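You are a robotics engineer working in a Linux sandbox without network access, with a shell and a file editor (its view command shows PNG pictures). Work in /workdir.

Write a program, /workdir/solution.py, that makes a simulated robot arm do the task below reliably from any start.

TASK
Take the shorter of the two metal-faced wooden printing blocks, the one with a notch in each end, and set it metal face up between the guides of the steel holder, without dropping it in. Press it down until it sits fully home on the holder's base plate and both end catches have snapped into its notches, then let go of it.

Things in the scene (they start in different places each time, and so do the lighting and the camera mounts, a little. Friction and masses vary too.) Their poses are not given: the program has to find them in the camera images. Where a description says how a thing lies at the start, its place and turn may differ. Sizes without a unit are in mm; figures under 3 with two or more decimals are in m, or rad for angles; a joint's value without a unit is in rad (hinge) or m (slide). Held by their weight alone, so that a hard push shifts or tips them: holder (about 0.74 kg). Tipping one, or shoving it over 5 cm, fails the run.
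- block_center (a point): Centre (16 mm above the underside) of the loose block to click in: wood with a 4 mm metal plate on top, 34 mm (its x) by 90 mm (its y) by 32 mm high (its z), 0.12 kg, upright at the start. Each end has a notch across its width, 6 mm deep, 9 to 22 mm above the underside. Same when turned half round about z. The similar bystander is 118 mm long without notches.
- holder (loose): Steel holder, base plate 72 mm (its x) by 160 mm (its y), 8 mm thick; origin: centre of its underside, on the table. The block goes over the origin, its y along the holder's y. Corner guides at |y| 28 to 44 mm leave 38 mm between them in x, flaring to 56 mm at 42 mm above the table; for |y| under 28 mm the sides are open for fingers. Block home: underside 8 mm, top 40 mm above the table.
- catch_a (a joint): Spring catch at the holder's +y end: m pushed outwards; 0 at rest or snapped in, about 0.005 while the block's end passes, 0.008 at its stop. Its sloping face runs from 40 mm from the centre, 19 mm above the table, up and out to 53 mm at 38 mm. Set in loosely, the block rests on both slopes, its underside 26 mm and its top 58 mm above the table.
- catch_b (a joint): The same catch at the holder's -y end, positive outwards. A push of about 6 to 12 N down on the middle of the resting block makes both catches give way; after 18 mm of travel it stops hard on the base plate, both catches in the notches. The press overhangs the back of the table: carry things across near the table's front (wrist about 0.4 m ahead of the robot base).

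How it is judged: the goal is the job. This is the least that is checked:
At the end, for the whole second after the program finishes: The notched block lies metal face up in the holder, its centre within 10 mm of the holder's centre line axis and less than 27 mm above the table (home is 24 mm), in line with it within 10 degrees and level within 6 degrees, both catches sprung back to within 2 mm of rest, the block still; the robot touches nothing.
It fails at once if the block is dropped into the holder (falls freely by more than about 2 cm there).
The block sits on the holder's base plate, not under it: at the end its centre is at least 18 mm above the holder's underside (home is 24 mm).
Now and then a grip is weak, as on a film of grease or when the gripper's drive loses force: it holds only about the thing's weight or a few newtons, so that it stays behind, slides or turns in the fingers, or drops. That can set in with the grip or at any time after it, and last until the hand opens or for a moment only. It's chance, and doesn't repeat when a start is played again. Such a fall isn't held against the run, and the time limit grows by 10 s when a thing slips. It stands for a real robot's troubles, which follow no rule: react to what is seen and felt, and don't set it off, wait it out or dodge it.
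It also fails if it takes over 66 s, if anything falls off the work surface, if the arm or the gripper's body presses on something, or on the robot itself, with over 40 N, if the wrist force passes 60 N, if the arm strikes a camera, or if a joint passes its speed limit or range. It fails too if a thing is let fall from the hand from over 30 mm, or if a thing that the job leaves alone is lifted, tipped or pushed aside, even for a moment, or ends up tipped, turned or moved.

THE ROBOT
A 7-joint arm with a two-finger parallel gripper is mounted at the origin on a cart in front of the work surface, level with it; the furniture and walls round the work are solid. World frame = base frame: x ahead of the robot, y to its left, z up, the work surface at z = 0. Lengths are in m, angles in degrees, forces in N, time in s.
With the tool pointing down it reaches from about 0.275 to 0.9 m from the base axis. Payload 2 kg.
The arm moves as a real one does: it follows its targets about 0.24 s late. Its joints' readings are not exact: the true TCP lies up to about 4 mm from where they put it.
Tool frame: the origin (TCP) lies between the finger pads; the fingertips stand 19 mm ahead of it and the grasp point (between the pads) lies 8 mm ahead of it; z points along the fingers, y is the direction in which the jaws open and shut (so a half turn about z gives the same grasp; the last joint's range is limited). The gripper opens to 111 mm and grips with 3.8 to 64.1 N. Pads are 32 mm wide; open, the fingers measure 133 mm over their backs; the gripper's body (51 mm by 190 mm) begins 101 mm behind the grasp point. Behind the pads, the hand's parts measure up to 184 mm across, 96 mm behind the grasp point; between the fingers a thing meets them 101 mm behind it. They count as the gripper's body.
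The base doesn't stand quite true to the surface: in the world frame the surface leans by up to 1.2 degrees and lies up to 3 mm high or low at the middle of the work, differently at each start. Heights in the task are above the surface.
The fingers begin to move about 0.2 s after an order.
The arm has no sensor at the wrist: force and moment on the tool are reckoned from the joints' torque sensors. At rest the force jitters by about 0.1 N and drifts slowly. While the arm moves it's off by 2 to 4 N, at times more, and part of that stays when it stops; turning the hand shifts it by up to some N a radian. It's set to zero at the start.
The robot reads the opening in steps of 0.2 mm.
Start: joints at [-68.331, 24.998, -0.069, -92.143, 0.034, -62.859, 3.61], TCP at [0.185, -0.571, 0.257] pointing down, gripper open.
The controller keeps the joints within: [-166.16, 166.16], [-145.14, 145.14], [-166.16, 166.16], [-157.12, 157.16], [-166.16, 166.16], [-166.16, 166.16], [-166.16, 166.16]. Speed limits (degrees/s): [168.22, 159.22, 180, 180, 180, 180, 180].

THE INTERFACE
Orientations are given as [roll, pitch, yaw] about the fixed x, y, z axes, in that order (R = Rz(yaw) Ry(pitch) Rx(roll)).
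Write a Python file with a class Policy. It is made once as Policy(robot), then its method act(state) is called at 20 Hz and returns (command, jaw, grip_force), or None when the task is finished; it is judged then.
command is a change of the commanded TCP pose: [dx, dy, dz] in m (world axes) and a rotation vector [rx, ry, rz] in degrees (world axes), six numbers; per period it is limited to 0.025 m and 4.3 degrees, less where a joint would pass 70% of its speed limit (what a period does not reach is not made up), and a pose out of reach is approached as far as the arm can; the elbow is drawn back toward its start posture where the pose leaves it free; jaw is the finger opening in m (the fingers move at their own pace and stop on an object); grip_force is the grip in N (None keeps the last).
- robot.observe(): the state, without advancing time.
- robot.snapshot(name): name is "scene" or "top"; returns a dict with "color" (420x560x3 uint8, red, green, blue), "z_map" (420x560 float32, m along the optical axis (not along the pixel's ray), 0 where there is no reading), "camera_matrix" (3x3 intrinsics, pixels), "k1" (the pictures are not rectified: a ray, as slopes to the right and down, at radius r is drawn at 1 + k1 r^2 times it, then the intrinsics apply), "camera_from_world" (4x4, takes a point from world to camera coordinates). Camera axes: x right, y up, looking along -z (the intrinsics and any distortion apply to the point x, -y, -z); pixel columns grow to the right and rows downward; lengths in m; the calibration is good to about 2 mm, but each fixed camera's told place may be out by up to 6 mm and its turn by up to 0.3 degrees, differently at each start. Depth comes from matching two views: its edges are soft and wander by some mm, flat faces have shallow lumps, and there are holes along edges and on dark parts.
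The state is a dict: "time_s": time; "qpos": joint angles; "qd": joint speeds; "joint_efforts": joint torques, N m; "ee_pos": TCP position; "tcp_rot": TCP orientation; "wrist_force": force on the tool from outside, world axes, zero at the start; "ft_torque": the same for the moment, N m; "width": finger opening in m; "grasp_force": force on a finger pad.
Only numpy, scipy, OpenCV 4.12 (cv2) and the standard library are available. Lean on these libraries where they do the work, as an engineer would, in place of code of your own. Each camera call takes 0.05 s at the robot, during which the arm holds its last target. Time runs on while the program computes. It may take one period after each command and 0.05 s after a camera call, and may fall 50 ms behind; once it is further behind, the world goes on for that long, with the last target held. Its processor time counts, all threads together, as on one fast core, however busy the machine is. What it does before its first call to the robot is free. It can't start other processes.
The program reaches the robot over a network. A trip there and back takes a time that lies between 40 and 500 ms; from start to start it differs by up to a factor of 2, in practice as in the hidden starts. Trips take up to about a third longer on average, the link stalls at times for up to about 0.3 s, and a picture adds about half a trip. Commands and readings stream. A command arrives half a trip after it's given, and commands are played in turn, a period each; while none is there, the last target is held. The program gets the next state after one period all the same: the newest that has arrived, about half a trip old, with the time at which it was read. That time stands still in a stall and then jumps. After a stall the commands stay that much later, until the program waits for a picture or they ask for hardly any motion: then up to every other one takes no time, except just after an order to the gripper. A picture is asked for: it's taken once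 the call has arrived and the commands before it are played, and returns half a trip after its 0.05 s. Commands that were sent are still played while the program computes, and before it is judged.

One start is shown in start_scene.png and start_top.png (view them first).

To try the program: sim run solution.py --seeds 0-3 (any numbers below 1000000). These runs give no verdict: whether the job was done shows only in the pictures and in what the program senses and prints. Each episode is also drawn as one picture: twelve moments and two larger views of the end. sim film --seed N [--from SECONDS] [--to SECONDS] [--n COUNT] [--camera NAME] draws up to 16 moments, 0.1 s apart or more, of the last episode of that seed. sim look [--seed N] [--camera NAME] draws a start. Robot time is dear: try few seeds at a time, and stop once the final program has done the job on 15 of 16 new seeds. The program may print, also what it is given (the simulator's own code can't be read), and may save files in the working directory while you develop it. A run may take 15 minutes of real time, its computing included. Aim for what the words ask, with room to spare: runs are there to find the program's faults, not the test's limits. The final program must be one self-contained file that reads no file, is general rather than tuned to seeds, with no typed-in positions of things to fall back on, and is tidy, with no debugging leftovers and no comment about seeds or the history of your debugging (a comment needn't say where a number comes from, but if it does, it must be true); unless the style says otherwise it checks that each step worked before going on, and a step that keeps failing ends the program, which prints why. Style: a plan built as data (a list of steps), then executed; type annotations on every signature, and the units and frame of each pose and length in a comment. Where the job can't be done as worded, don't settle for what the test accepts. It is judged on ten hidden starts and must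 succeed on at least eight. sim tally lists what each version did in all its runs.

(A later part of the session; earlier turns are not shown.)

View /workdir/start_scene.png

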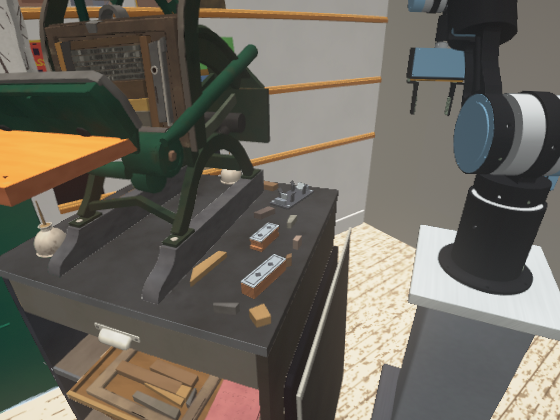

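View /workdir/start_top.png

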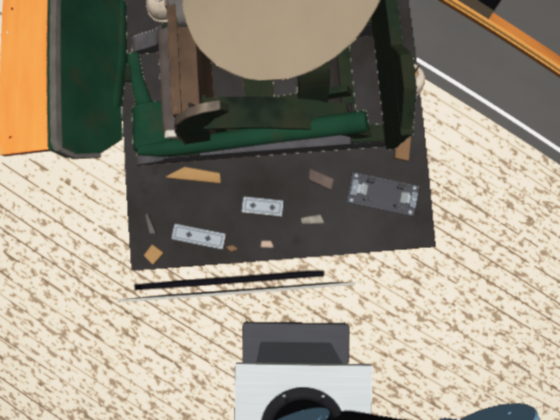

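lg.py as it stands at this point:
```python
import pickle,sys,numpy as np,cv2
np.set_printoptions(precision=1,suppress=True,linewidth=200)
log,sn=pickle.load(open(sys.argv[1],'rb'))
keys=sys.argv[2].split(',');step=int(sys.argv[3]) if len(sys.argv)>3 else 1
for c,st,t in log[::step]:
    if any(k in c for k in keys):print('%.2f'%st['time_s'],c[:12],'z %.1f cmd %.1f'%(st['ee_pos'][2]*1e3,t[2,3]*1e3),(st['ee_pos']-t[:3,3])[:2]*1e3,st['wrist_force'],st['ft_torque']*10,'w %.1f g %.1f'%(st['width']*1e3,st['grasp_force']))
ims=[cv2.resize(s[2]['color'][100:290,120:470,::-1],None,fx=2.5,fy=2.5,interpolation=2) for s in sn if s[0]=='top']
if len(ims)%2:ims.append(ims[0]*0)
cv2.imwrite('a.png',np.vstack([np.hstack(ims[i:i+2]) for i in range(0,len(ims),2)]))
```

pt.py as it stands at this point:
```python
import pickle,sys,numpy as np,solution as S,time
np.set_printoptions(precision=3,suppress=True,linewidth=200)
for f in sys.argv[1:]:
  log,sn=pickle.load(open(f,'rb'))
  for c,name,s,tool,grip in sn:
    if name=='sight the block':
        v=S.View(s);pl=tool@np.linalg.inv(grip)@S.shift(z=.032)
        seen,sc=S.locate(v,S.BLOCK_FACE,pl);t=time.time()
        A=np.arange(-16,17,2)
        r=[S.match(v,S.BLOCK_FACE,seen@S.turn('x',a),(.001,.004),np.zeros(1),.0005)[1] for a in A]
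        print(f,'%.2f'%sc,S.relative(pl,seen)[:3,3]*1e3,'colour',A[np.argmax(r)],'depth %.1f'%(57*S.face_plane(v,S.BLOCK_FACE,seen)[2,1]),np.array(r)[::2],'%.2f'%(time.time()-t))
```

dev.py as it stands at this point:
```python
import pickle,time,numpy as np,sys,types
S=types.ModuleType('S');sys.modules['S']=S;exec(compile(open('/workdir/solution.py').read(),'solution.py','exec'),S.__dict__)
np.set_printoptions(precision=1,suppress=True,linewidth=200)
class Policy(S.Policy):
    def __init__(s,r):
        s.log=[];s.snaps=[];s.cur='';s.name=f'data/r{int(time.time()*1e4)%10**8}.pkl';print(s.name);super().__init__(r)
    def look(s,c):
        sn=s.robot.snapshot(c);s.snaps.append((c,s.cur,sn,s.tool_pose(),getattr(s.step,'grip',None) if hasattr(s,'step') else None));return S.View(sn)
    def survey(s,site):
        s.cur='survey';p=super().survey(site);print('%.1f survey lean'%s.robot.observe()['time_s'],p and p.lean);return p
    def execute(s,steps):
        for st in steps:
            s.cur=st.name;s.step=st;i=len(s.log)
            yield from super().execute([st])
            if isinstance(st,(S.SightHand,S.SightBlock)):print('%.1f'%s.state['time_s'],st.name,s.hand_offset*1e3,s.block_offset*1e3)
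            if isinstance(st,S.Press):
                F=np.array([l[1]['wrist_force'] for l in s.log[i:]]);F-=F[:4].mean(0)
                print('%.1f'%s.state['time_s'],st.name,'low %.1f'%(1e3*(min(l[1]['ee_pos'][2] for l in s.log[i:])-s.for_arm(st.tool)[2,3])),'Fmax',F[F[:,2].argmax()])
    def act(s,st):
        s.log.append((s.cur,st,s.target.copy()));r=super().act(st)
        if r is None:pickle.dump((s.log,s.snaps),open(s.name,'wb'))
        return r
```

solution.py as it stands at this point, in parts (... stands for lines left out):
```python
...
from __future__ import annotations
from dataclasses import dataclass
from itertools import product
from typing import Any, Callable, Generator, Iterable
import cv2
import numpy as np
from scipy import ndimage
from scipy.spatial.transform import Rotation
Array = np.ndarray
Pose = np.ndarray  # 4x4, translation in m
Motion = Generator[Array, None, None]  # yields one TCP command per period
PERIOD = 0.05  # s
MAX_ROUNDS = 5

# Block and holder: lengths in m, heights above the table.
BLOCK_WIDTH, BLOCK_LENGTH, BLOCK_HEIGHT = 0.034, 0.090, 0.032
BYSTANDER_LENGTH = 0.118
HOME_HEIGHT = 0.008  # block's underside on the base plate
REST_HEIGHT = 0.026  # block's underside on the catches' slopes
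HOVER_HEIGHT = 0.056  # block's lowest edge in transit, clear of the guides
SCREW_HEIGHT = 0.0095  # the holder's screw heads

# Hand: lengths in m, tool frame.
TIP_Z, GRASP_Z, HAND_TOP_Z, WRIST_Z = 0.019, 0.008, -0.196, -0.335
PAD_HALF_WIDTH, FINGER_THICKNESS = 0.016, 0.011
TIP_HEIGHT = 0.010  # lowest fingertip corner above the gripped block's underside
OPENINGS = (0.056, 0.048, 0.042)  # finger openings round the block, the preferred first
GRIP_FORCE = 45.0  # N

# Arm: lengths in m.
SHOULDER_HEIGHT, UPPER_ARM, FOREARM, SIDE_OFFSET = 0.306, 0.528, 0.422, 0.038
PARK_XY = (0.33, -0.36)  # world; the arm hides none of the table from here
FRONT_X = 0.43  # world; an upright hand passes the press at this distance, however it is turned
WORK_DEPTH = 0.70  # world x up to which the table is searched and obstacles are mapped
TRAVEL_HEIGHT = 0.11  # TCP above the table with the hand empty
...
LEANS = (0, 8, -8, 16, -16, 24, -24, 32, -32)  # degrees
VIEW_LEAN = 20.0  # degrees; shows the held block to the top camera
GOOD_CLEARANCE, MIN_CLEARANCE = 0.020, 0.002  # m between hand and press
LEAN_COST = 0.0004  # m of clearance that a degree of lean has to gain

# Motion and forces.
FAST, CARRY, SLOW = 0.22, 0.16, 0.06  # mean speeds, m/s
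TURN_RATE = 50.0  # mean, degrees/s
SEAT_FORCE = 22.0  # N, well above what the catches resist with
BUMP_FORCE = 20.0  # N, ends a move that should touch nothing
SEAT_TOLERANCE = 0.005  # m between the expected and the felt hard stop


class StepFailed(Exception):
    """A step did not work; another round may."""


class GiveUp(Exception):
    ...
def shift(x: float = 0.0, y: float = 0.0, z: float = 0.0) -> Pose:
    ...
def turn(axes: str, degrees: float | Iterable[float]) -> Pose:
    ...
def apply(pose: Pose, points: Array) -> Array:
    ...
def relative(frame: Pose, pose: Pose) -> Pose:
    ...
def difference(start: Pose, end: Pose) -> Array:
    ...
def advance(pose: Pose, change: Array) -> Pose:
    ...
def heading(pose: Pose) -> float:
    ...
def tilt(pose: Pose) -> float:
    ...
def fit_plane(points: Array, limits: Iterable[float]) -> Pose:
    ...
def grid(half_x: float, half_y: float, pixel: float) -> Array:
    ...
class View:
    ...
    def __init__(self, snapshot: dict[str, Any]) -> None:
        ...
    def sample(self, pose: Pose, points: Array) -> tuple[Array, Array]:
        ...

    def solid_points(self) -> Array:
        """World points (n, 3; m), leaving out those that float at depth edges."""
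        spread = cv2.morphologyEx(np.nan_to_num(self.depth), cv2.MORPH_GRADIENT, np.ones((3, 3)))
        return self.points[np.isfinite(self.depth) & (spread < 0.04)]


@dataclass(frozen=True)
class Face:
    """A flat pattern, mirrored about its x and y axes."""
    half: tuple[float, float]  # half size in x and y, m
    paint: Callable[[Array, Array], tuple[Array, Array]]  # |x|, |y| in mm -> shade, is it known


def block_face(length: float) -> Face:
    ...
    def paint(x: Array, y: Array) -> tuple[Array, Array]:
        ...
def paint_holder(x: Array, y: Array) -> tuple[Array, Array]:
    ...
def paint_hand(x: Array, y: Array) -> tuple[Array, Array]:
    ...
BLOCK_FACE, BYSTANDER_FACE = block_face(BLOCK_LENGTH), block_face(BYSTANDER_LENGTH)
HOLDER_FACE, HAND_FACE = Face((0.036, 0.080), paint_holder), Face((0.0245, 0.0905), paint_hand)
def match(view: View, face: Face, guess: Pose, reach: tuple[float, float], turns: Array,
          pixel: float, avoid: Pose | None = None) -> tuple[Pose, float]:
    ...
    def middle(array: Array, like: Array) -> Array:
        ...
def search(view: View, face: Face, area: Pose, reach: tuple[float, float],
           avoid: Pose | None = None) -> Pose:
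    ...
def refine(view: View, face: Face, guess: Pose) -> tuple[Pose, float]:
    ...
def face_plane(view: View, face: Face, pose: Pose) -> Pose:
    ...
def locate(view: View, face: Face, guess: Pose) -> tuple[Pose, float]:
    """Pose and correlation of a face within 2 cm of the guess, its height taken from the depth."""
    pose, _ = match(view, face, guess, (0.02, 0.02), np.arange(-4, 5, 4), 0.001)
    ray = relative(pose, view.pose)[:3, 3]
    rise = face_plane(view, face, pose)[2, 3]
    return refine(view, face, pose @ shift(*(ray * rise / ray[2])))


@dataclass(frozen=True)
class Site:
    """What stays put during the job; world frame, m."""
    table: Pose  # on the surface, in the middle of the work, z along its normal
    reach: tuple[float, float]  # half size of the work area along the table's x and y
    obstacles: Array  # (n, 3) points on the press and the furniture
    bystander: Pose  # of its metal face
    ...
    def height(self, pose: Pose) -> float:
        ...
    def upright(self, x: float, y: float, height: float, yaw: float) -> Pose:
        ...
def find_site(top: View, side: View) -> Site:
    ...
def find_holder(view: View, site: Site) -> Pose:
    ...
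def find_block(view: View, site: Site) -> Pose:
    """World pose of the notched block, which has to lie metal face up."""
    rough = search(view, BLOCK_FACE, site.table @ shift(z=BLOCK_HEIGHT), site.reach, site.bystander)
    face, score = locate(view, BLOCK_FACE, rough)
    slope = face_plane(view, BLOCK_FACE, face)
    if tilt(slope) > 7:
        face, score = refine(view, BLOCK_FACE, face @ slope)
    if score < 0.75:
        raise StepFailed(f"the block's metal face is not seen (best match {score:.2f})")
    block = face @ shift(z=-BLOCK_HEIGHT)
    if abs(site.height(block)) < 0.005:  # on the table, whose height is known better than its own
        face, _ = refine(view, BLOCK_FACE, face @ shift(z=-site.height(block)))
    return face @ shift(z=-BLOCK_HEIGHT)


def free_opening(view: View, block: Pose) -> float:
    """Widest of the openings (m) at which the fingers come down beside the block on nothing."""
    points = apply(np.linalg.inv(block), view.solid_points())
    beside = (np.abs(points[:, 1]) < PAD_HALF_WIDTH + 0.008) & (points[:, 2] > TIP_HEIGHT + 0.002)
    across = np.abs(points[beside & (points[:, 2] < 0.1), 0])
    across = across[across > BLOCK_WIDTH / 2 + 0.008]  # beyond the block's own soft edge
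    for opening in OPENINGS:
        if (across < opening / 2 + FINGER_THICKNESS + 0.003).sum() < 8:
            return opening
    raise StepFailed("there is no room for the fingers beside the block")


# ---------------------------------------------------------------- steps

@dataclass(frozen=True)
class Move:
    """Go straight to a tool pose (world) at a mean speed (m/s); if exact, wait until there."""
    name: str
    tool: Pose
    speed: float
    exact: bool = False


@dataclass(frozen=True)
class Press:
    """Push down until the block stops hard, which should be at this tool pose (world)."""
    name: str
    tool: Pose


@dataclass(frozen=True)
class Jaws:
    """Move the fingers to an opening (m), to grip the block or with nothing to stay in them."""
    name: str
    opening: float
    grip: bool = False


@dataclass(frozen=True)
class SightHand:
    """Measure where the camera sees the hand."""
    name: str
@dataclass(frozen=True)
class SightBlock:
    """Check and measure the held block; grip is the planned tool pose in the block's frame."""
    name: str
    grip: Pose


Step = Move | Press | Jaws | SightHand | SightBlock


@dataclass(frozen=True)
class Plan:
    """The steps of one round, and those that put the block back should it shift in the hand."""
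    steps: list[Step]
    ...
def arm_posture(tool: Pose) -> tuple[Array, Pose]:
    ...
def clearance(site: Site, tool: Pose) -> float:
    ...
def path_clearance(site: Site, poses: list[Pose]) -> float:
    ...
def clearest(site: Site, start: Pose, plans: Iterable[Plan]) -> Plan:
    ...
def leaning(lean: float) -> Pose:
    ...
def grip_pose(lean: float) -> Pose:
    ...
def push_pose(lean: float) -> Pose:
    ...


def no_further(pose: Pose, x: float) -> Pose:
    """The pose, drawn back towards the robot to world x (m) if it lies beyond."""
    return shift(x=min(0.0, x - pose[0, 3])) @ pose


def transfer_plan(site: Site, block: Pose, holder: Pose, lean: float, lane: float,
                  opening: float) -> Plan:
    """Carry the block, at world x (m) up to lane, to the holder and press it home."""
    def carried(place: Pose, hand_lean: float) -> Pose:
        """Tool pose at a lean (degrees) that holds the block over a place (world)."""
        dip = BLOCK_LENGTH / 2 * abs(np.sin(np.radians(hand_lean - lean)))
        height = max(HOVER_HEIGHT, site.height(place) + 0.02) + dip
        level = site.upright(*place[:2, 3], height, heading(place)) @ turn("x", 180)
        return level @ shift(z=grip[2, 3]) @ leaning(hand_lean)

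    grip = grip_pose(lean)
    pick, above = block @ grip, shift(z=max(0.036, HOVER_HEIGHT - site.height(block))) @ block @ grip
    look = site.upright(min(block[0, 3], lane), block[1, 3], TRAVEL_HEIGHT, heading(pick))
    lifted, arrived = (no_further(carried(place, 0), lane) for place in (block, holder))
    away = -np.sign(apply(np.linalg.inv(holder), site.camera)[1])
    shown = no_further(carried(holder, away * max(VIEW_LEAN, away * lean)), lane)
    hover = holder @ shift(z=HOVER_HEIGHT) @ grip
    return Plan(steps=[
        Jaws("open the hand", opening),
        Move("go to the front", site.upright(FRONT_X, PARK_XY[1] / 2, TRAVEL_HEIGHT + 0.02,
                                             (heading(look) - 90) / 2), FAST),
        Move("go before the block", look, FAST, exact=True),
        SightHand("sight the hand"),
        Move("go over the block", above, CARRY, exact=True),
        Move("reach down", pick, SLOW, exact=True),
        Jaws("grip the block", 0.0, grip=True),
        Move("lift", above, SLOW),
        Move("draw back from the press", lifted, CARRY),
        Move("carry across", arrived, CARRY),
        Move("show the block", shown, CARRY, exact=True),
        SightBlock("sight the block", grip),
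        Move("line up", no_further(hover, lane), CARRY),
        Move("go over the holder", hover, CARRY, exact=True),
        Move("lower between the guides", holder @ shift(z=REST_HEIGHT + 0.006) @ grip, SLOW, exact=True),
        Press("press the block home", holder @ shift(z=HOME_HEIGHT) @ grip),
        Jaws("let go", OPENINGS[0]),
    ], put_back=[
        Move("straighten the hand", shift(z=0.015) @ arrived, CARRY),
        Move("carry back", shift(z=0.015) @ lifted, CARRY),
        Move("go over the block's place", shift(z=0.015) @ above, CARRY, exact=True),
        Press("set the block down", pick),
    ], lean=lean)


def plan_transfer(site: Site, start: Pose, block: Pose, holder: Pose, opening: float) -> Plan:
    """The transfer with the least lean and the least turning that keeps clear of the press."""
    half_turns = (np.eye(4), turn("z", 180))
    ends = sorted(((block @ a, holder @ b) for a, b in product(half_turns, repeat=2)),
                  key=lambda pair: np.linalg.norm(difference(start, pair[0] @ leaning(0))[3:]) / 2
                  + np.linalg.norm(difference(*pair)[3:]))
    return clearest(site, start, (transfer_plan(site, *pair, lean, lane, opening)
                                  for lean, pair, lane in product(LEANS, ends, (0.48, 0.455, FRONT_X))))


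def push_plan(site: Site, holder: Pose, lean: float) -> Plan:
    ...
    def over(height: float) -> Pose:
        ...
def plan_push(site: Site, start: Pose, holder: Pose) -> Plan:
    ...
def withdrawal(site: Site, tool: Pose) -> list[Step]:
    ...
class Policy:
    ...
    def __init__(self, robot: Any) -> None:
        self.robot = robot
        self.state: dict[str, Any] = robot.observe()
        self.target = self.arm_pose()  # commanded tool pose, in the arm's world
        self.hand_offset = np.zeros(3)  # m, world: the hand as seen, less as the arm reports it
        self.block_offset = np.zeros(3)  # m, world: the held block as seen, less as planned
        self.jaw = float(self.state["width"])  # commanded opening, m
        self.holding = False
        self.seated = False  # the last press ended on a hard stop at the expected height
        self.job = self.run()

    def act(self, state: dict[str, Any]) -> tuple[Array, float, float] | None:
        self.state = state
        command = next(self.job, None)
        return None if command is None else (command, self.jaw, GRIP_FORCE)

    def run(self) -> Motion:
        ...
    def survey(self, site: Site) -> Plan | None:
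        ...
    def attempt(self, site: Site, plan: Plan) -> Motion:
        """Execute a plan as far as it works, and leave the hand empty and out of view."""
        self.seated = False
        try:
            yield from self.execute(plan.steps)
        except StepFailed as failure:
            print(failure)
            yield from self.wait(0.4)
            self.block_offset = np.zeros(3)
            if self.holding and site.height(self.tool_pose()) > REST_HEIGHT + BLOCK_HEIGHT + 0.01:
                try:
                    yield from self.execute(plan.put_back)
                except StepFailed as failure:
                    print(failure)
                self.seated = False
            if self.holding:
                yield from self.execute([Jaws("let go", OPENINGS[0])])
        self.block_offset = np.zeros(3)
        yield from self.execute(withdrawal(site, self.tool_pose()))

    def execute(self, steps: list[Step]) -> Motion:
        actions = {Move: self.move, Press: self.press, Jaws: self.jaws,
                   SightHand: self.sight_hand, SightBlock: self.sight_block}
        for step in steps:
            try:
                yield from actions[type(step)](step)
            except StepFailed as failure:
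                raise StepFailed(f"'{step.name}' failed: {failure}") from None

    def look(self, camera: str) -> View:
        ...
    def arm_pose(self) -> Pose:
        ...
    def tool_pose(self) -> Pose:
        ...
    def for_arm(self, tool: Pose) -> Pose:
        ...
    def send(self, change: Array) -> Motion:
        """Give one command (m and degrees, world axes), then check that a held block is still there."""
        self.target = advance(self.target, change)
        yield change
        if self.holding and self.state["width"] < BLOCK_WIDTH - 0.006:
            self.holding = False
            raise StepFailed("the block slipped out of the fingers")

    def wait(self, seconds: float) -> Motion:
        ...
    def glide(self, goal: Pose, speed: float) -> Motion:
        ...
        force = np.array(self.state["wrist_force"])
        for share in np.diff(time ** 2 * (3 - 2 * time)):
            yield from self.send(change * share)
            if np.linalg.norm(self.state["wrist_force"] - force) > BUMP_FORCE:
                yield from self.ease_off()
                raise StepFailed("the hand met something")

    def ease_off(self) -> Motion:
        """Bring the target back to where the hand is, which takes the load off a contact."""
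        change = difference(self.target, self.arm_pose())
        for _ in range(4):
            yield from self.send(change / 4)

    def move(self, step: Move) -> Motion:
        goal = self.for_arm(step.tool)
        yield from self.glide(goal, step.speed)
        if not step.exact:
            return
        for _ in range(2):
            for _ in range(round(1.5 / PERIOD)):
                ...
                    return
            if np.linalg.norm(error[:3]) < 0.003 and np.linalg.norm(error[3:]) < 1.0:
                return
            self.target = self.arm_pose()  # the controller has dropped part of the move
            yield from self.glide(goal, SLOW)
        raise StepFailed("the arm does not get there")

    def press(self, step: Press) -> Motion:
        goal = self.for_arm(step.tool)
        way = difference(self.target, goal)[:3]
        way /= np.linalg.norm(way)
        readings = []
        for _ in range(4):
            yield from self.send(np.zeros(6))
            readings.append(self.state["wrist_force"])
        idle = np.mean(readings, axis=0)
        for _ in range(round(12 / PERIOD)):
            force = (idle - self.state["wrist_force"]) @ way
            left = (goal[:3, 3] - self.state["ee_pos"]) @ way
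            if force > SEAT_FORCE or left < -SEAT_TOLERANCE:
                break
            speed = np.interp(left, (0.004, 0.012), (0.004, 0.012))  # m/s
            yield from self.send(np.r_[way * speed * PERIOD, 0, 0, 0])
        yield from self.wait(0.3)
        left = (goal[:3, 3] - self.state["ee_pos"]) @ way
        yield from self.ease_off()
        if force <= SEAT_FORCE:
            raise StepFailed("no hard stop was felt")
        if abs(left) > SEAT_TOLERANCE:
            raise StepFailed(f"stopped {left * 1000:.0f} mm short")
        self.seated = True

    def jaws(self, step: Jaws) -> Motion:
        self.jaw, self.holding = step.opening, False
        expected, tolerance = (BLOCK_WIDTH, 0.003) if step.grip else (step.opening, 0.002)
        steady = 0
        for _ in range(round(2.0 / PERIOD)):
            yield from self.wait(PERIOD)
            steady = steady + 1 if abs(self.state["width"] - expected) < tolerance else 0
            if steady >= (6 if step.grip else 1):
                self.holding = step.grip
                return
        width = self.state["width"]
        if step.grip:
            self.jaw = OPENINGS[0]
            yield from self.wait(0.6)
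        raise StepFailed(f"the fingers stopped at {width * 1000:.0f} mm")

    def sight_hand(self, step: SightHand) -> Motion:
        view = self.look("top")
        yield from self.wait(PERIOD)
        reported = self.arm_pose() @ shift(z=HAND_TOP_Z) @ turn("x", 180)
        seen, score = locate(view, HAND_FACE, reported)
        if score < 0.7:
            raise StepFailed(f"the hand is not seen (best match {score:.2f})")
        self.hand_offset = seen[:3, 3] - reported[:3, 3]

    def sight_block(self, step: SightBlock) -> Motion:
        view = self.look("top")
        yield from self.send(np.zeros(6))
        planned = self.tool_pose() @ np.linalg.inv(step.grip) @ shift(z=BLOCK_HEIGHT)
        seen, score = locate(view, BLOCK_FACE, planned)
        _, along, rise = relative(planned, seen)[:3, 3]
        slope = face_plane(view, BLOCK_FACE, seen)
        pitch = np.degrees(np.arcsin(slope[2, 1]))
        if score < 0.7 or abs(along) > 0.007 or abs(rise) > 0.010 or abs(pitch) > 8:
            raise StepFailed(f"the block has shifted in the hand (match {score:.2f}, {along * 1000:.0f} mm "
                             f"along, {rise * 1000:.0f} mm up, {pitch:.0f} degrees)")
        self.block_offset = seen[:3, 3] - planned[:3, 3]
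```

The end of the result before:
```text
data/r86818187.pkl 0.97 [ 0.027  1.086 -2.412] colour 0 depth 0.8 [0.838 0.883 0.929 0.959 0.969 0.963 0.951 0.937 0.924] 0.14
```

```bash
cd /workdir; python3 - <<'E'
s=open('solution.py').read()
def rep(a,b):
    global s
    assert s.count(a)==1,a
    s=s.replace(a,b)
def between(a,b,new):
    global s
    i=s.index(a);j=s.index(b,i) if b else len(s)
    s=s[:i]+new+s[j:]
rep("HOVER_HEIGHT = 0.056  # block's lowest edge in transit, clear of the guides\n","HOVER_HEIGHT = 0.054  # block's underside just clear of the guides\nCARRY_HEIGHT = 0.066  # block's lowest edge in transit, with room for it to slide in the fingers\n")
rep("GRIP_FORCE = 45.0  # N\n","FIRM_GRIP, LIGHT_GRIP = 45.0, 6.0  # N; in the light grip the block gives way to the table\n")
rep("SEAT_FORCE = 22.0  # N, well above what the catches resist with\n","SEAT_FORCE = 13.0  # N, on the last mm, where the catches no longer resist\nJAM_FORCE = 20.0  # N, before that: well above what the catches resist with\n")
rep("SEAT_TOLERANCE = 0.005","SEAT_TOLERANCE = 0.006")
rep('''    """Move the fingers to an opening (m), to grip the block or with nothing to stay in them."""
    name: str
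    opening: float
    grip: bool = False
''','''    """Move the fingers to an opening (m), with nothing to stay in them."""
    name: str
    opening: float


@dataclass(frozen=True)
class Grip:
    """Hold the block with a force (N)."""
    name: str
    force: float
''')
rep("Step = Move | Press | Jaws |","Step = Move | Press | Jaws | Grip |")
rep('''def transfer_plan(site: Site, block: Pose, holder: Pose, lean: float, lane: float,
                  opening: float) -> Plan:
    """Carry the block, at world x (m) up to lane, to the holder and press it home."""
''','''def transfer_plan(site: Site, start: Pose, block: Pose, holder: Pose, lean: float, lane: float,
                  opening: float) -> Plan:
    """Carry the block, at world x (m) up to lane, to the holder and press it home.

    A block that is slightly askew in the grip stops with one end high, so a push with the shut
    fingers, under which it is free to level itself, ends the plan.
    """
''')
rep("max(HOVER_HEIGHT, site.height(place) + 0.02)","max(CARRY_HEIGHT, site.height(place) + 0.03)")
rep("(heading(look) - 90) / 2","(heading(start) + heading(look)) / 2")
rep("transfer_plan(site, *pair,","transfer_plan(site, start, *pair,")
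rep('Jaws("grip the block", 0.0, grip=True)','Grip("grip the block", FIRM_GRIP)')
rep("    hover = holder @ shift(z=HOVER_HEIGHT) @ grip\n","    hover = holder @ shift(z=HOVER_HEIGHT) @ grip\n    home, push = holder @ shift(z=HOME_HEIGHT), push_pose(lean)\n")
between('        Press("press the block home"','def plan_transfer','''        Press("press the block home", home @ grip),
        Jaws("let go", OPENINGS[0]),
        Move("rise above the block", shift(z=0.012) @ home @ push, SLOW, exact=True),
        Jaws("shut the hand", 0.0),
        Move("go down to the face", shift(z=0.006) @ home @ push, SLOW),
        Press("push both ends home", home @ push),
    ], put_back=[
        Move("straighten the hand", arrived, CARRY),
        Move("carry back", lifted, CARRY),
        Move("go over the block's place", above, CARRY, exact=True),
        Grip("ease the grip", LIGHT_GRIP),
        Move("set the block down", pick, SLOW / 2, exact=True),
    ], lean=lean)


''')
rep("        self.holding = False\n        self.seated","        self.grip_force = FIRM_GRIP  # N\n        self.holding = False\n        self.seated")
rep("self.jaw, GRIP_FORCE)","self.jaw, self.grip_force)")
rep("the last press ended on a hard stop at the expected height","the last round's plan worked to its end: a hard stop was felt at home")
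rep('''            yield from self.execute(plan.steps)
''','''            yield from self.execute(plan.steps)
            self.seated = True
''')
rep('''                    print(failure)
                self.seated = False
''','''                    print(failure)
''')
rep("Jaws: self.jaws,\n","Jaws: self.jaws, Grip: self.grip,\n")
between("    def ease_off","    def move",'''    def ease_off(self) -> Motion:
        """Bring the target back to where the hand is, which takes the load off a contact."""
        change = difference(self.target, self.arm_pose())
        count = 1 + int(max(np.linalg.norm(change[:3]) / 0.008, np.linalg.norm(change[3:]) / 2))
        for _ in range(count):
            yield from self.send(change / count)

''')
between("    def press","    def sight_hand",'''    def press(self, step: Press) -> Motion:
        goal = self.for_arm(step.tool)
        way = difference(self.target, goal)[:3]
        way /= np.linalg.norm(way)
        readings = []
        for _ in range(4):
            yield from self.send(np.zeros(6))
            readings.append(self.state["wrist_force"])
        idle = np.mean(readings, axis=0)
        for _ in range(round(12 / PERIOD)):
            force = (idle - self.state["wrist_force"]) @ way  # N
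            left = (goal[:3, 3] - self.state["ee_pos"]) @ way  # m
            stopped = force > (SEAT_FORCE if left < SEAT_TOLERANCE else JAM_FORCE)
            if stopped or left < -SEAT_TOLERANCE:
                break
            # The arm is stiff and late: limiting the target's lead limits the force at the stop.
            speed = np.interp(left, (0.004, 0.009), (0.003, 0.007))  # m/s
            lead = (self.target[:3, 3] - self.state["ee_pos"]) @ way
            travel = np.clip(0.001 + 0.5 * speed - lead, 0.0, speed * PERIOD)
            yield from self.send(np.r_[way * travel, 0, 0, 0])
        yield from self.ease_off()
        if not stopped:
            raise StepFailed("no hard stop was felt")
        if abs(left) > SEAT_TOLERANCE:
            raise StepFailed(f"stopped {left * 1000:.0f} mm short")

    def fingers(self, opening: float, expected: float, periods: int) -> Motion:
        """Order an opening and wait for the expected one (m) to last some periods; else open."""
        self.jaw, self.holding = opening, False
        steady = 0
        for _ in range(round(1.6 / PERIOD)):
            yield from self.wait(PERIOD)
            steady = steady + 1 if abs(self.state["width"] - expected) < 0.003 else 0
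            if steady >= periods:
                return
        width = self.state["width"]
        self.jaw = OPENINGS[0]
        yield from self.wait(0.6)
        raise StepFailed(f"the fingers stopped at {width * 1000:.0f} mm")

    def jaws(self, step: Jaws) -> Motion:
        self.block_offset[:] = 0
        yield from self.fingers(step.opening, step.opening, 1)

    def grip(self, step: Grip) -> Motion:
        self.grip_force = step.force
        yield from self.fingers(0.0, BLOCK_WIDTH, 6)
        self.holding = True

''')
between("        slope = face_plane(view, BLOCK_FACE, seen)\n        pitch","            raise StepFailed(f\"the block has",'''        pitch = face_pitch(view, BLOCK_FACE, seen)
        if score < 0.7 or abs(along) > 0.007 or not -0.020 < rise < 0.008 or abs(pitch) > 7:
''')
rep('''@dataclass(frozen=True)
class Site:''','''def face_pitch(view: View, face: Face, pose: Pose) -> float:
    """Turn (degrees) about the pose's x axis of a face seen at a slant, from its foreshortening."""
    angles = np.arange(-16.0, 17.0, 2.0)
    scores = [match(view, face, pose @ turn("x", angle), (0.001, 0.004), np.zeros(1), 0.0005)[1]
              for angle in angles]
    return float(angles[np.argmax(scores)])


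@dataclass(frozen=True)
class Site:''')
rep('''    if tilt(slope) > 7:
''','''    if tilt(slope) > 8 and site.height(face) > BLOCK_HEIGHT + 0.005:  # propped on something
''')
open('solution.py','w').write(s)
s=open('dev.py').read()
s=s.replace("class Policy(S","""_fp=S.face_pitch
def fp(*a):
    r=_fp(*a);print('pitch',r);return r
S.face_pitch=fp
_fb=S.find_block;_fh=S.find_holder;H=[]
def fh(*a):
    H.append(_fh(*a));return H[-1]
def fb(*a):
    b=_fb(*a);r=S.relative(H[-1],b);print('block in holder',r[:3,3]*1e3,'yaw %.1f tilt %.1f'%((S.heading(r)+90)%180-90,S.tilt(r)),'holder moved',(H[-1]-H[0])[:2,3]*1e3);return b
S.find_block=fb;S.find_holder=fh
class Policy(S""")
open('dev.py','w').write(s)
E
sim run dev.py --seeds 13,3,6,8
```

```text
seed 13: ran (52.58 s, 3.25 s of it while the program computed)
  peaks (forces smoothed over 0.04 s; joint_speed as a share of its limit): {'wrist_N': 19.32, 'joint_speed': 0.49}
  printed:
    data/r88186575.pkl
    block in holder [ 165.  -341.9   -0. ] yaw 18.2 tilt 0.0 holder moved [0. 0.]
    1.8 survey lean -24
    7.7 sight the hand [4.5 1.9 4.7] [0. 0. 0.]
    pitch 0.0
    18.6 sight the block [4.5 1.9 4.7] [1.4 3.6 0.5]
    'press the block home' failed: no hard stop was felt
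    block in holder [ 0.5 -0.5 12.2] yaw 0.3 tilt 0.0 holder moved [0. 0.]
    35.5 survey lean -16
    46.0 push the block home low 1.4 Fmax [-1.7  0.8 14.8]
    block in holder [-1.  -0.8  8.8] yaw -0.4 tilt 0.0 holder moved [0. 0.]
    51.2 survey lean None
    done: the block is home in the holder
seed 3: ran (36.63 s, 3.55 s of it while the program computed)
  peaks (forces smoothed over 0.04 s; joint_speed as a share of its limit): {'wrist_N': 25.51, 'joint_speed': 0.35}
  printed:
    data/r88186581.pkl
    block in holder [ 88.9 257.4   0. ] yaw 37.6 tilt 0.0 holder moved [0. 0.]
    2.9 survey lean 8
    8.8 sight the hand [-1.7 -4.4  2.6] [0. 0. 0.]
    pitch -2.0
    18.2 sight the block [-1.7 -4.4  2.6] [-0.2  2.4  1.2]
    26.1 press the block home low 0.5 Fmax [-2.5  1.9 17.5]
    31.0 push both ends home low -0.2 Fmax [-2.7  3.8 17.4]
    block in holder [-0.2  0.6  7.3] yaw 0.0 tilt 0.0 holder moved [-0.3 -3.3]
    35.3 survey lean None
    done: the block is home in the holder
seed 6: ran (34.63 s, 2.4 s of it while the program computed)
  peaks (forces smoothed over 0.04 s; joint_speed as a share of its limit): {'wrist_N': 18.73, 'joint_speed': 0.27}
  printed:
    data/r88187585.pkl
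    block in holder [ 103.9 -217.9    0. ] yaw 6.1 tilt 0.0 holder moved [0. 0.]
    2.0 survey lean 16
    7.1 sight the hand [-4.4 -1.   1.5] [0. 0. 0.]
    pitch 0.0
    15.2 sight the block [-4.4 -1.   1.5] [2.5 1.9 0.9]
    23.5 press the block home low 0.1 Fmax [-3.9  1.6 15.5]
    28.6 push both ends home low 0.3 Fmax [-1.8 -0.5 15.1]
    block in holder [-0.2  1.3  7.4] yaw 0.0 tilt 0.0 holder moved [-0.2  0.9]
    33.3 survey lean None
    done: the block is home in the holder
seed 8: ran (36.74 s, 2.21 s of it while the program computed)
  peaks (forces smoothed over 0.04 s; joint_speed as a share of its limit): {'wrist_N': 17.88, 'joint_speed': 0.48}
  printed:
    data/r88187219.pkl
    block in holder [ 56.7 316.3   0. ] yaw 44.0 tilt 0.0 holder moved [0. 0.]
    1.8 survey lean -16
    7.6 sight the hand [-1.9 -3.8  3.6] [0. 0. 0.]
    pitch 0.0
    17.5 sight the block [-1.9 -3.8  3.6] [-0.9  3.9  2.1]
    25.4 press the block home low 1.1 Fmax [-1.   3.4 14.9]
    30.8 push both ends home low -0.1 Fmax [ 0.1 -0.9 15.2]
    block in holder [-0.4 -1.2  7.4] yaw -0.2 tilt 0.0 holder moved [-0.7  1.1]
    35.4 survey lean None
    done: the block is home in the holder
seed 3 drawn, picture: /workdir/pics/film_34_3.png
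seed 6 drawn, picture: /workdir/pics/film_34_6.png
seed 8 drawn, picture: /workdir/pics/film_34_8.png
seed 13 drawn, picture: /workdir/pics/film_34_13.png
4 run
```

```bash
cd /workdir; python3 lg.py data/r88186575.pkl "press the,lower,line" 3; echo; python3 lg.py data/r88186581.pkl "press the" 3; python3 pt.py data/r8818*.pkl
```

View /workdir/pics/film_34_13.png

```text
18.80 line up z 97.8 cmd 96.4 [0.3 0.2] [ 4.3 -2.2 -2. ] [-6.1 -2.1  6.3] w 33.9 g 23.7
18.96 line up z 97.8 cmd 89.5 [0.9 3.5] [ 4.4 -2.  -1.5] [-6.5 -2.1  6.4] w 33.9 g 23.7
19.10 line up z 96.7 cmd 84.6 [1.2 5.5] [ 5.1 -2.6 -1.7] [-5.9 -2.7  7.4] w 33.9 g 23.7
20.89 lower betwee z 85.3 cmd 78.9 [-0.  -0.6] [ 4.6 -3.1 -1.8] [-6.7 -2.3  6.9] w 33.9 g 23.7
21.06 lower betwee z 84.9 cmd 68.3 [ 0.1 -0.6] [ 4.2 -3.4 -1.2] [-7.5 -1.9  6.1] w 33.9 g 23.7
21.19 lower betwee z 81.3 cmd 62.6 [ 0.5 -0.7] [ 4.1 -1.3 -1.4] [-5.5 -1.9  5.6] w 33.9 g 23.7
21.36 lower betwee z 71.6 cmd 62.6 [ 0.7 -0.8] [ 4.8 -1.4 -1.4] [-6.8 -2.1  6.6] w 33.9 g 23.7
21.51 lower betwee z 65.0 cmd 62.6 [-0.2 -0.2] [ 5.1 -2.  -1. ] [-8.  -2.2  7.3] w 33.9 g 23.7
21.51 lower betwee z 65.0 cmd 62.6 [-0.2 -0.2] [ 5.1 -2.  -1. ] [-8.  -2.2  7.3] w 33.9 g 23.7
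21.81 lower betwee z 63.7 cmd 62.6 [-0.2 -0.3] [ 4.9 -2.3 -0.9] [-7.5 -2.1  7. ] w 33.9 g 23.7
21.94 press the bl z 63.4 cmd 62.6 [-0.3 -0.2] [ 4.9 -2.  -0.5] [-8.  -2.1  7. ] w 33.9 g 23.7
22.10 press the bl z 63.3 cmd 61.9 [-0.  -0.5] [ 5.3 -2.  -0.6] [-7.8 -2.5  7.5] w 33.9 g 23.7
22.26 press the bl z 63.2 cmd 60.8 [ 0.3 -0.7] [ 5.6 -1.8 -0. ] [-8.2 -2.4  7.8] w 33.9 g 23.7
22.41 press the bl z 63.2 cmd 59.8 [ 0.3 -0.6] [ 5.9 -1.8  0.2] [-8.7 -2.6  8.3] w 33.9 g 23.7
22.55 press the bl z 63.0 cmd 58.7 [ 0.3 -0.5] [ 5.4 -1.8 -0.1] [-8.1 -2.2  7.5] w 33.9 g 23.7
22.69 press the bl z 62.3 cmd 58.0 [ 0.1 -0.4] [ 5.2 -1.7 -1.7] [-5.9 -2.7  7.3] w 33.9 g 23.7
22.86 press the bl z 61.1 cmd 57.1 [-0.2 -0.2] [ 6.1 -0.8 -0.5] [-7.2 -2.9  8.3] w 33.9 g 23.7
23.00 press the bl z 60.2 cmd 56.0 [-0.  -0.4] [ 5.  -1.2 -1.2] [-6.7 -2.4  6.8] w 33.9 g 23.7
23.07 press the bl z 59.8 cmd 55.3 [ 0.  -0.4] [ 4.9 -1.5 -1.6] [-6.2 -2.3  6.6] w 33.9 g 23.7
23.29 press the bl z 58.5 cmd 54.9 [ 0.1 -0.5] [ 4.9 -1.6 -2. ] [-5.3 -2.5  6.8] w 33.9 g 23.7
23.46 press the bl z 57.4 cmd 53.9 [ 0.1 -0.4] [ 4.2 -1.1  0.1] [-6.4 -1.9  5.8] w 33.9 g 23.7
23.61 press the bl z 56.6 cmd 52.8 [ 0.2 -0.1] [ 4.7 -1.3  0.3] [-5.7 -2.4  6.7] w 33.9 g 23.7
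23.71 press the bl z 56.2 cmd 51.8 [ 0.2 -0.2] [ 4.3 -1.8  1.1] [-4.1 -2.2  6.3] w 33.9 g 23.7
23.90 press the bl z 55.5 cmd 51.7 [ 0.1 -0.5] [ 2.9 -2.6  2.8] [-4.9 -0.4  5.7] w 33.9 g 23.7
24.05 press the bl z 54.3 cmd 50.7 [ 0.1 -0.8] [ 2.8 -2.7  1. ] [-3.3 -0.6  5.8] w 33.9 g 23.7
24.20 press the bl z 53.2 cmd 49.6 [ 0.1 -0.7] [ 3.  -2.6  0.4] [-2.9 -0.8  6.2] w 33.9 g 23.7
24.36 press the bl z 52.6 cmd 48.6 [ 0.1 -0.6] [ 3.2 -2.9  1.1] [-4.2 -0.8  6.3] w 33.9 g 23.7
24.51 press the bl z 52.0 cmd 47.8 [ 0.1 -0.5] [ 3.8 -3.2  2. ] [-4.9 -0.8  7.3] w 33.9 g 23.7
24.65 press the bl z 51.1 cmd 46.9 [ 0.1 -0.5] [ 4.3 -2.4  1.5] [-4.1 -1.3  7.7] w 33.9 g 23.7
24.81 press the bl z 50.0 cmd 45.9 [ 0.1 -0.4] [ 2.7 -2.2  0.9] [-2.9 -0.5  5.7] w 33.9 g 23.7
24.95 press the bl z 49.1 cmd 44.9 [ 0.1 -0.4] [ 3.  -2.   0.6] [-2.4 -0.8  5.9] w 33.9 g 23.7
25.11 press the bl z 48.2 cmd 44.0 [ 0.1 -0.5] [ 3.5 -2.2  0.9] [-2.8 -0.9  6.7] w 33.9 g 23.7
25.26 press the bl z 47.3 cmd 43.2 [ 0.1 -0.5] [ 4.1 -3.   2.5] [-5.6 -0.8  8. ] w 33.9 g 23.7
25.40 press the bl z 46.3 cmd 42.5 [ 0.1 -0.5] [ 3.3 -2.4  2.7] [-5.4 -0.4  7. ] w 33.9 g 23.7
25.55 press the bl z 45.5 cmd 42.0 [ 0.4 -0.3] [ 4.7 -2.5  4.6] [-3.6 -2.   7.6] w 33.9 g 45.0
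25.71 press the bl z 44.7 cmd 41.5 [ 0.5 -0.4] [ 5.2 -2.4  5.5] [-3.3 -3.   7.4] w 33.9 g 45.0
25.86 press the bl z 43.8 cmd 41.0 [ 0.5 -0.5] [ 5.2 -1.8  6.4] [-2.6 -3.2  6.8] w 33.9 g 45.0
26.01 press the bl z 43.0 cmd 40.5 [ 0.4 -0.5] [ 4.8 -0.9  5.9] [-0.2 -3.4  6.1] w 33.9 g 45.0
26.16 press the bl z 42.3 cmd 40.0 [ 0.4 -0.4] [ 4.6 -1.4  5.9] [ 0.4 -3.4  6.5] w 33.9 g 45.0
26.31 press the bl z 41.7 cmd 39.6 [ 0.4 -0.4] [ 4.4 -1.9  7. ] [-0.6 -2.9  6.2] w 33.9 g 45.0
26.45 press the bl z 41.3 cmd 39.1 [ 0.4 -0.4] [ 4.1 -1.4  7.4] [-0.2 -2.6  5.7] w 33.9 g 45.0
26.60 press the bl z 40.8 cmd 38.7 [ 0.5 -0.4] [ 4.2 -1.8  7.4] [ 0.1 -2.8  6. ] w 33.9 g 45.0
26.74 press the bl z 40.4 cmd 38.2 [ 0.5 -0.4] [ 3.4 -1.9  8.1] [ 0.  -2.2  5. ] w 33.9 g 45.0
26.89 press the bl z 40.0 cmd 37.8 [ 0.5 -0.4] [ 3.7 -1.4  7.9] [ 0.9 -2.6  5.5] w 33.9 g 45.0
27.06 press the bl z 39.2 cmd 37.5 [ 0.5 -0.6] [ 4.  -0.8  5.1] [-2.8 -2.2  5.2] w 33.9 g 45.0
27.20 press the bl z 38.9 cmd 37.1 [ 0.5 -0.6] [ 4.9 -1.   5.4] [-3.5 -3.1  6.2] w 33.9 g 45.0
27.36 press the bl z 38.5 cmd 36.6 [ 0.5 -0.6] [ 4.8 -1.   5.3] [-2.9 -3.   6.3] w 33.9 g 45.0
27.50 press the bl z 37.8 cmd 36.2 [ 0.4 -0.6] [ 5.3 -0.5  1.8] [-5.1 -3.5  5.9] w 33.9 g 45.0
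27.65 press the bl z 37.4 cmd 35.7 [ 0.3 -0.6] [ 5.6 -0.6  2.4] [-6.  -3.2  6.5] w 33.9 g 45.0
27.80 press the bl z 37.1 cmd 35.3 [ 0.2 -0.5] [ 5.5 -0.8  2.6] [-6.4 -3.1  6.4] w 33.9 g 45.0
27.94 press the bl z 36.7 cmd 34.8 [ 0.1 -0.5] [ 5.2 -0.8  2.1] [-5.7 -3.1  6.3] w 33.9 g 45.0
28.11 press the bl z 36.2 cmd 34.4 [ 0.  -0.5] [ 5.  -1.2  2.6] [-6.5 -2.5  6.3] w 33.9 g 45.0
28.25 press the bl z 35.7 cmd 33.9 [ 0.  -0.4] [ 4.5 -1.6  2.4] [-6.5 -2.1  5.9] w 33.9 g 45.0
28.40 press the bl z 35.3 cmd 33.5 [ 0.  -0.4] [ 3.6 -2.2  1.8] [-6.2 -1.6  5.6] w 33.9 g 45.0
28.56 press the bl z 34.8 cmd 33.0 [ 0.  -0.4] [ 3.2 -1.4  1.9] [-5.7 -1.1  5. ] w 33.9 g 45.0
28.70 press the bl z 34.4 cmd 32.6 [ 0.1 -0.4] [ 4.2 -2.   2.1] [-6.3 -1.7  6.4] w 33.9 g 45.0
28.86 press the bl z 33.9 cmd 32.1 [ 0.1 -0.5] [ 4.2 -2.6  1.8] [-6.3 -1.7  6.5] w 33.9 g 45.0
29.00 press the bl z 33.5 cmd 31.7 [ 0.1 -0.5] [ 4.9 -2.8  1.5] [-6.1 -2.4  7.4] w 33.9 g 45.0
29.15 press the bl z 33.1 cmd 31.2 [ 0.1 -0.5] [ 4.6 -2.8  1.3] [-5.7 -2.4  7. ] w 33.9 g 45.0
29.30 press the bl z 32.6 cmd 30.8 [ 0.1 -0.5] [ 4.7 -2.4 -0.1] [-3.8 -2.8  7. ] w 33.9 g 45.0
29.46 press the bl z 32.1 cmd 32.4 [-0.  0.] [ 4.9 -1.6 -0.6] [-2.4 -3.1  6.9] w 33.9 g 45.0
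29.60 press the bl z 31.8 cmd 32.4 [-0.  0.] [ 5.5 -2.1 -1. ] [-3.1 -3.9  7.1] w 33.9 g 45.0
29.74 press the bl z 31.8 cmd 32.4 [-0.   0.1] [ 6.1 -2.3 -1.8] [-4.4 -4.9  6.8] w 33.9 g 45.0

21.23 press the bl z 59.5 cmd 58.4 [ 0.2 -0.4] [-2.2 -1.9 -1.6] [0.5 1.7 0.6] w 33.9 g 45.0
21.38 press the bl z 59.3 cmd 58.4 [ 0.2 -0.4] [-1.7 -2.4 -1.7] [0.1 1.5 0.5] w 33.9 g 45.0
21.53 press the bl z 59.2 cmd 57.4 [ 0.1 -0.4] [-1.5 -2.3 -1.7] [0.2 1.2 0.5] w 33.9 g 45.0
21.68 press the bl z 59.1 cmd 56.3 [ 0.1 -0.5] [-1.8 -2.4 -1.7] [0.2 1.5 0.5] w 33.9 g 45.0
21.83 press the bl z 58.7 cmd 55.3 [ 0.3 -0.5] [-1.6 -1.8 -0.7] [1.1 1.2 0.4] w 33.9 g 45.0
21.97 press the bl z 57.7 cmd 54.2 [ 0.2 -0.5] [-1.7 -1.5 -1.5] [0.8 1.4 0.4] w 33.9 g 45.0
22.12 press the bl z 56.4 cmd 53.2 [ 0.  -0.5] [-1.8 -2.2 -2.6] [0.1 1.6 0.6] w 33.9 g 45.0
22.28 press the bl z 55.3 cmd 52.1 [ 0.  -0.5] [-1.1 -0.8 -1.4] [1.5 1.  0.4] w 33.9 g 45.0
22.43 press the bl z 54.4 cmd 51.1 [ 0.1 -0.2] [-2.3  1.   0.8] [4.4 2.2 0.5] w 33.9 g 45.0
22.57 press the bl z 53.4 cmd 50.0 [ 0.2 -0.2] [-2.2  0.5  1.1] [4.3 2.  0.7] w 33.9 g 45.0
22.73 press the bl z 52.3 cmd 49.0 [ 0.1 -0.3] [-1.8  0.8  1.4] [4.8 1.6 0.6] w 33.9 g 45.0
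22.88 press the bl z 51.2 cmd 47.9 [ 0.1 -0.3] [-1.4  1.7  1.4] [5.7 1.2 0.4] w 33.9 g 45.0
23.03 press the bl z 50.2 cmd 46.9 [ 0.1 -0.5] [-0.5  0.2  3.2] [ 3.3  0.8 -0.1] w 33.9 g 45.0
23.17 press the bl z 49.4 cmd 45.8 [ 0.2 -0.9] [-1.5  0.4  4.1] [1.8 1.8 0.4] w 33.9 g 45.0
23.32 press the bl z 48.4 cmd 44.8 [ 0.3 -0.9] [-0.2  0.2  5.2] [ 1.7  0.6 -0.1] w 33.9 g 45.0
23.48 press the bl z 47.3 cmd 43.7 [ 0.4 -0.9] [-1.   0.3  5.2] [1.3 1.3 0.3] w 33.9 g 45.0
23.63 press the bl z 46.3 cmd 42.7 [ 0.5 -1. ] [-1.1  0.1  5.9] [1.1 1.4 0.1] w 33.9 g 45.0
23.78 press the bl z 45.1 cmd 41.6 [ 0.4 -0.8] [-1.9  0.4 -1.4] [5.  0.7 1.1] w 33.9 g 45.0
23.93 press the bl z 43.7 cmd 40.6 [ 0.1 -0.6] [-1.5  0.1  0.4] [4.  0.7 0.7] w 33.9 g 45.0
24.08 press the bl z 42.7 cmd 39.6 [-0.1 -0.6] [-1.2 -0.   0.2] [3.6 1.  0.4] w 33.9 g 45.0
24.23 press the bl z 41.7 cmd 38.6 [-0.1 -0.6] [-2.8  0.1  0.2] [3.5 2.3 0.9] w 33.9 g 45.0
24.38 press the bl z 40.7 cmd 37.8 [-0.1 -0.6] [-2.4  0.8  0.4] [3.9 2.1 0.8] w 33.9 g 45.0
24.52 press the bl z 39.8 cmd 37.2 [-0.  -0.5] [-1.8 -0.5 -0.1] [2.8 1.8 0.5] w 33.9 g 45.0
24.68 press the bl z 38.9 cmd 36.6 [ 0.  -0.5] [-1.8 -0.1 -0.1] [3.1 1.7 0.5] w 33.9 g 45.0
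24.83 press the bl z 38.2 cmd 36.1 [ 0.1 -0.5] [-2.1 -0.5 -0.8] [2.5 2.  0.7] w 33.9 g 45.0
24.98 press the bl z 37.6 cmd 35.7 [ 0.1 -0.5] [-2.   0.2 -1. ] [3.1 2.  0.5] w 33.9 g 45.0
25.12 press the bl z 37.0 cmd 35.2 [-0.  -0.3] [-2.1  0.5 -5.5] [2.1 1.4 0.9] w 33.9 g 45.0
25.27 press the bl z 36.0 cmd 34.8 [-0.7 -0.3] [-1.5 -0.7 -8.8] [3.5 1.7 0.7] w 33.9 g 45.0
25.43 press the bl z 35.8 cmd 34.3 [-0.6 -0.3] [-2.2 -1.3 -7.6] [2.5 2.9 0.4] w 33.9 g 45.0
25.58 press the bl z 35.5 cmd 33.9 [-0.2 -0.3] [-2.  -1.7 -5.6] [0.7 2.6 0.4] w 33.9 g 45.0
25.73 press the bl z 35.3 cmd 33.4 [-0.1 -0.5] [-2.3 -3.3 -2.4] [-2.5  2.7  0.4] w 33.9 g 45.0
25.88 press the bl z 35.0 cmd 33.0 [ 0.2 -0.6] [-2.1 -2.5  4. ] [-0.4  3.1  0.2] w 33.9 g 45.0
26.03 press the bl z 34.9 cmd 32.5 [ 0.2 -0.6] [-4.1 -1.  13.2] [ 1.2  6.8 -0.3] w 33.9 g 45.0
data/r88186575.pkl 0.98 [0.955 4.088 0.59 ] colour 0 depth 0.9 [0.964 0.967 0.971 0.978 0.979 0.976 0.967 0.949 0.92 ] 0.24
data/r88186581.pkl 0.94 [0.988 3.224 0.283] colour -2 depth -1.0 [0.821 0.86  0.904 0.936 0.938 0.901 0.845 0.785 0.739] 0.24
data/r88187219.pkl 0.97 [-0.331  3.866  1.907] colour 0 depth -1.4 [0.964 0.967 0.97  0.974 0.977 0.971 0.953 0.918 0.872] 0.22
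data/r88187585.pkl 0.98 [-2.65  -2.148  0.611] colour 0 depth 2.1 [0.888 0.93  0.957 0.97  0.976 0.973 0.97  0.966 0.96 ] 0.26
```

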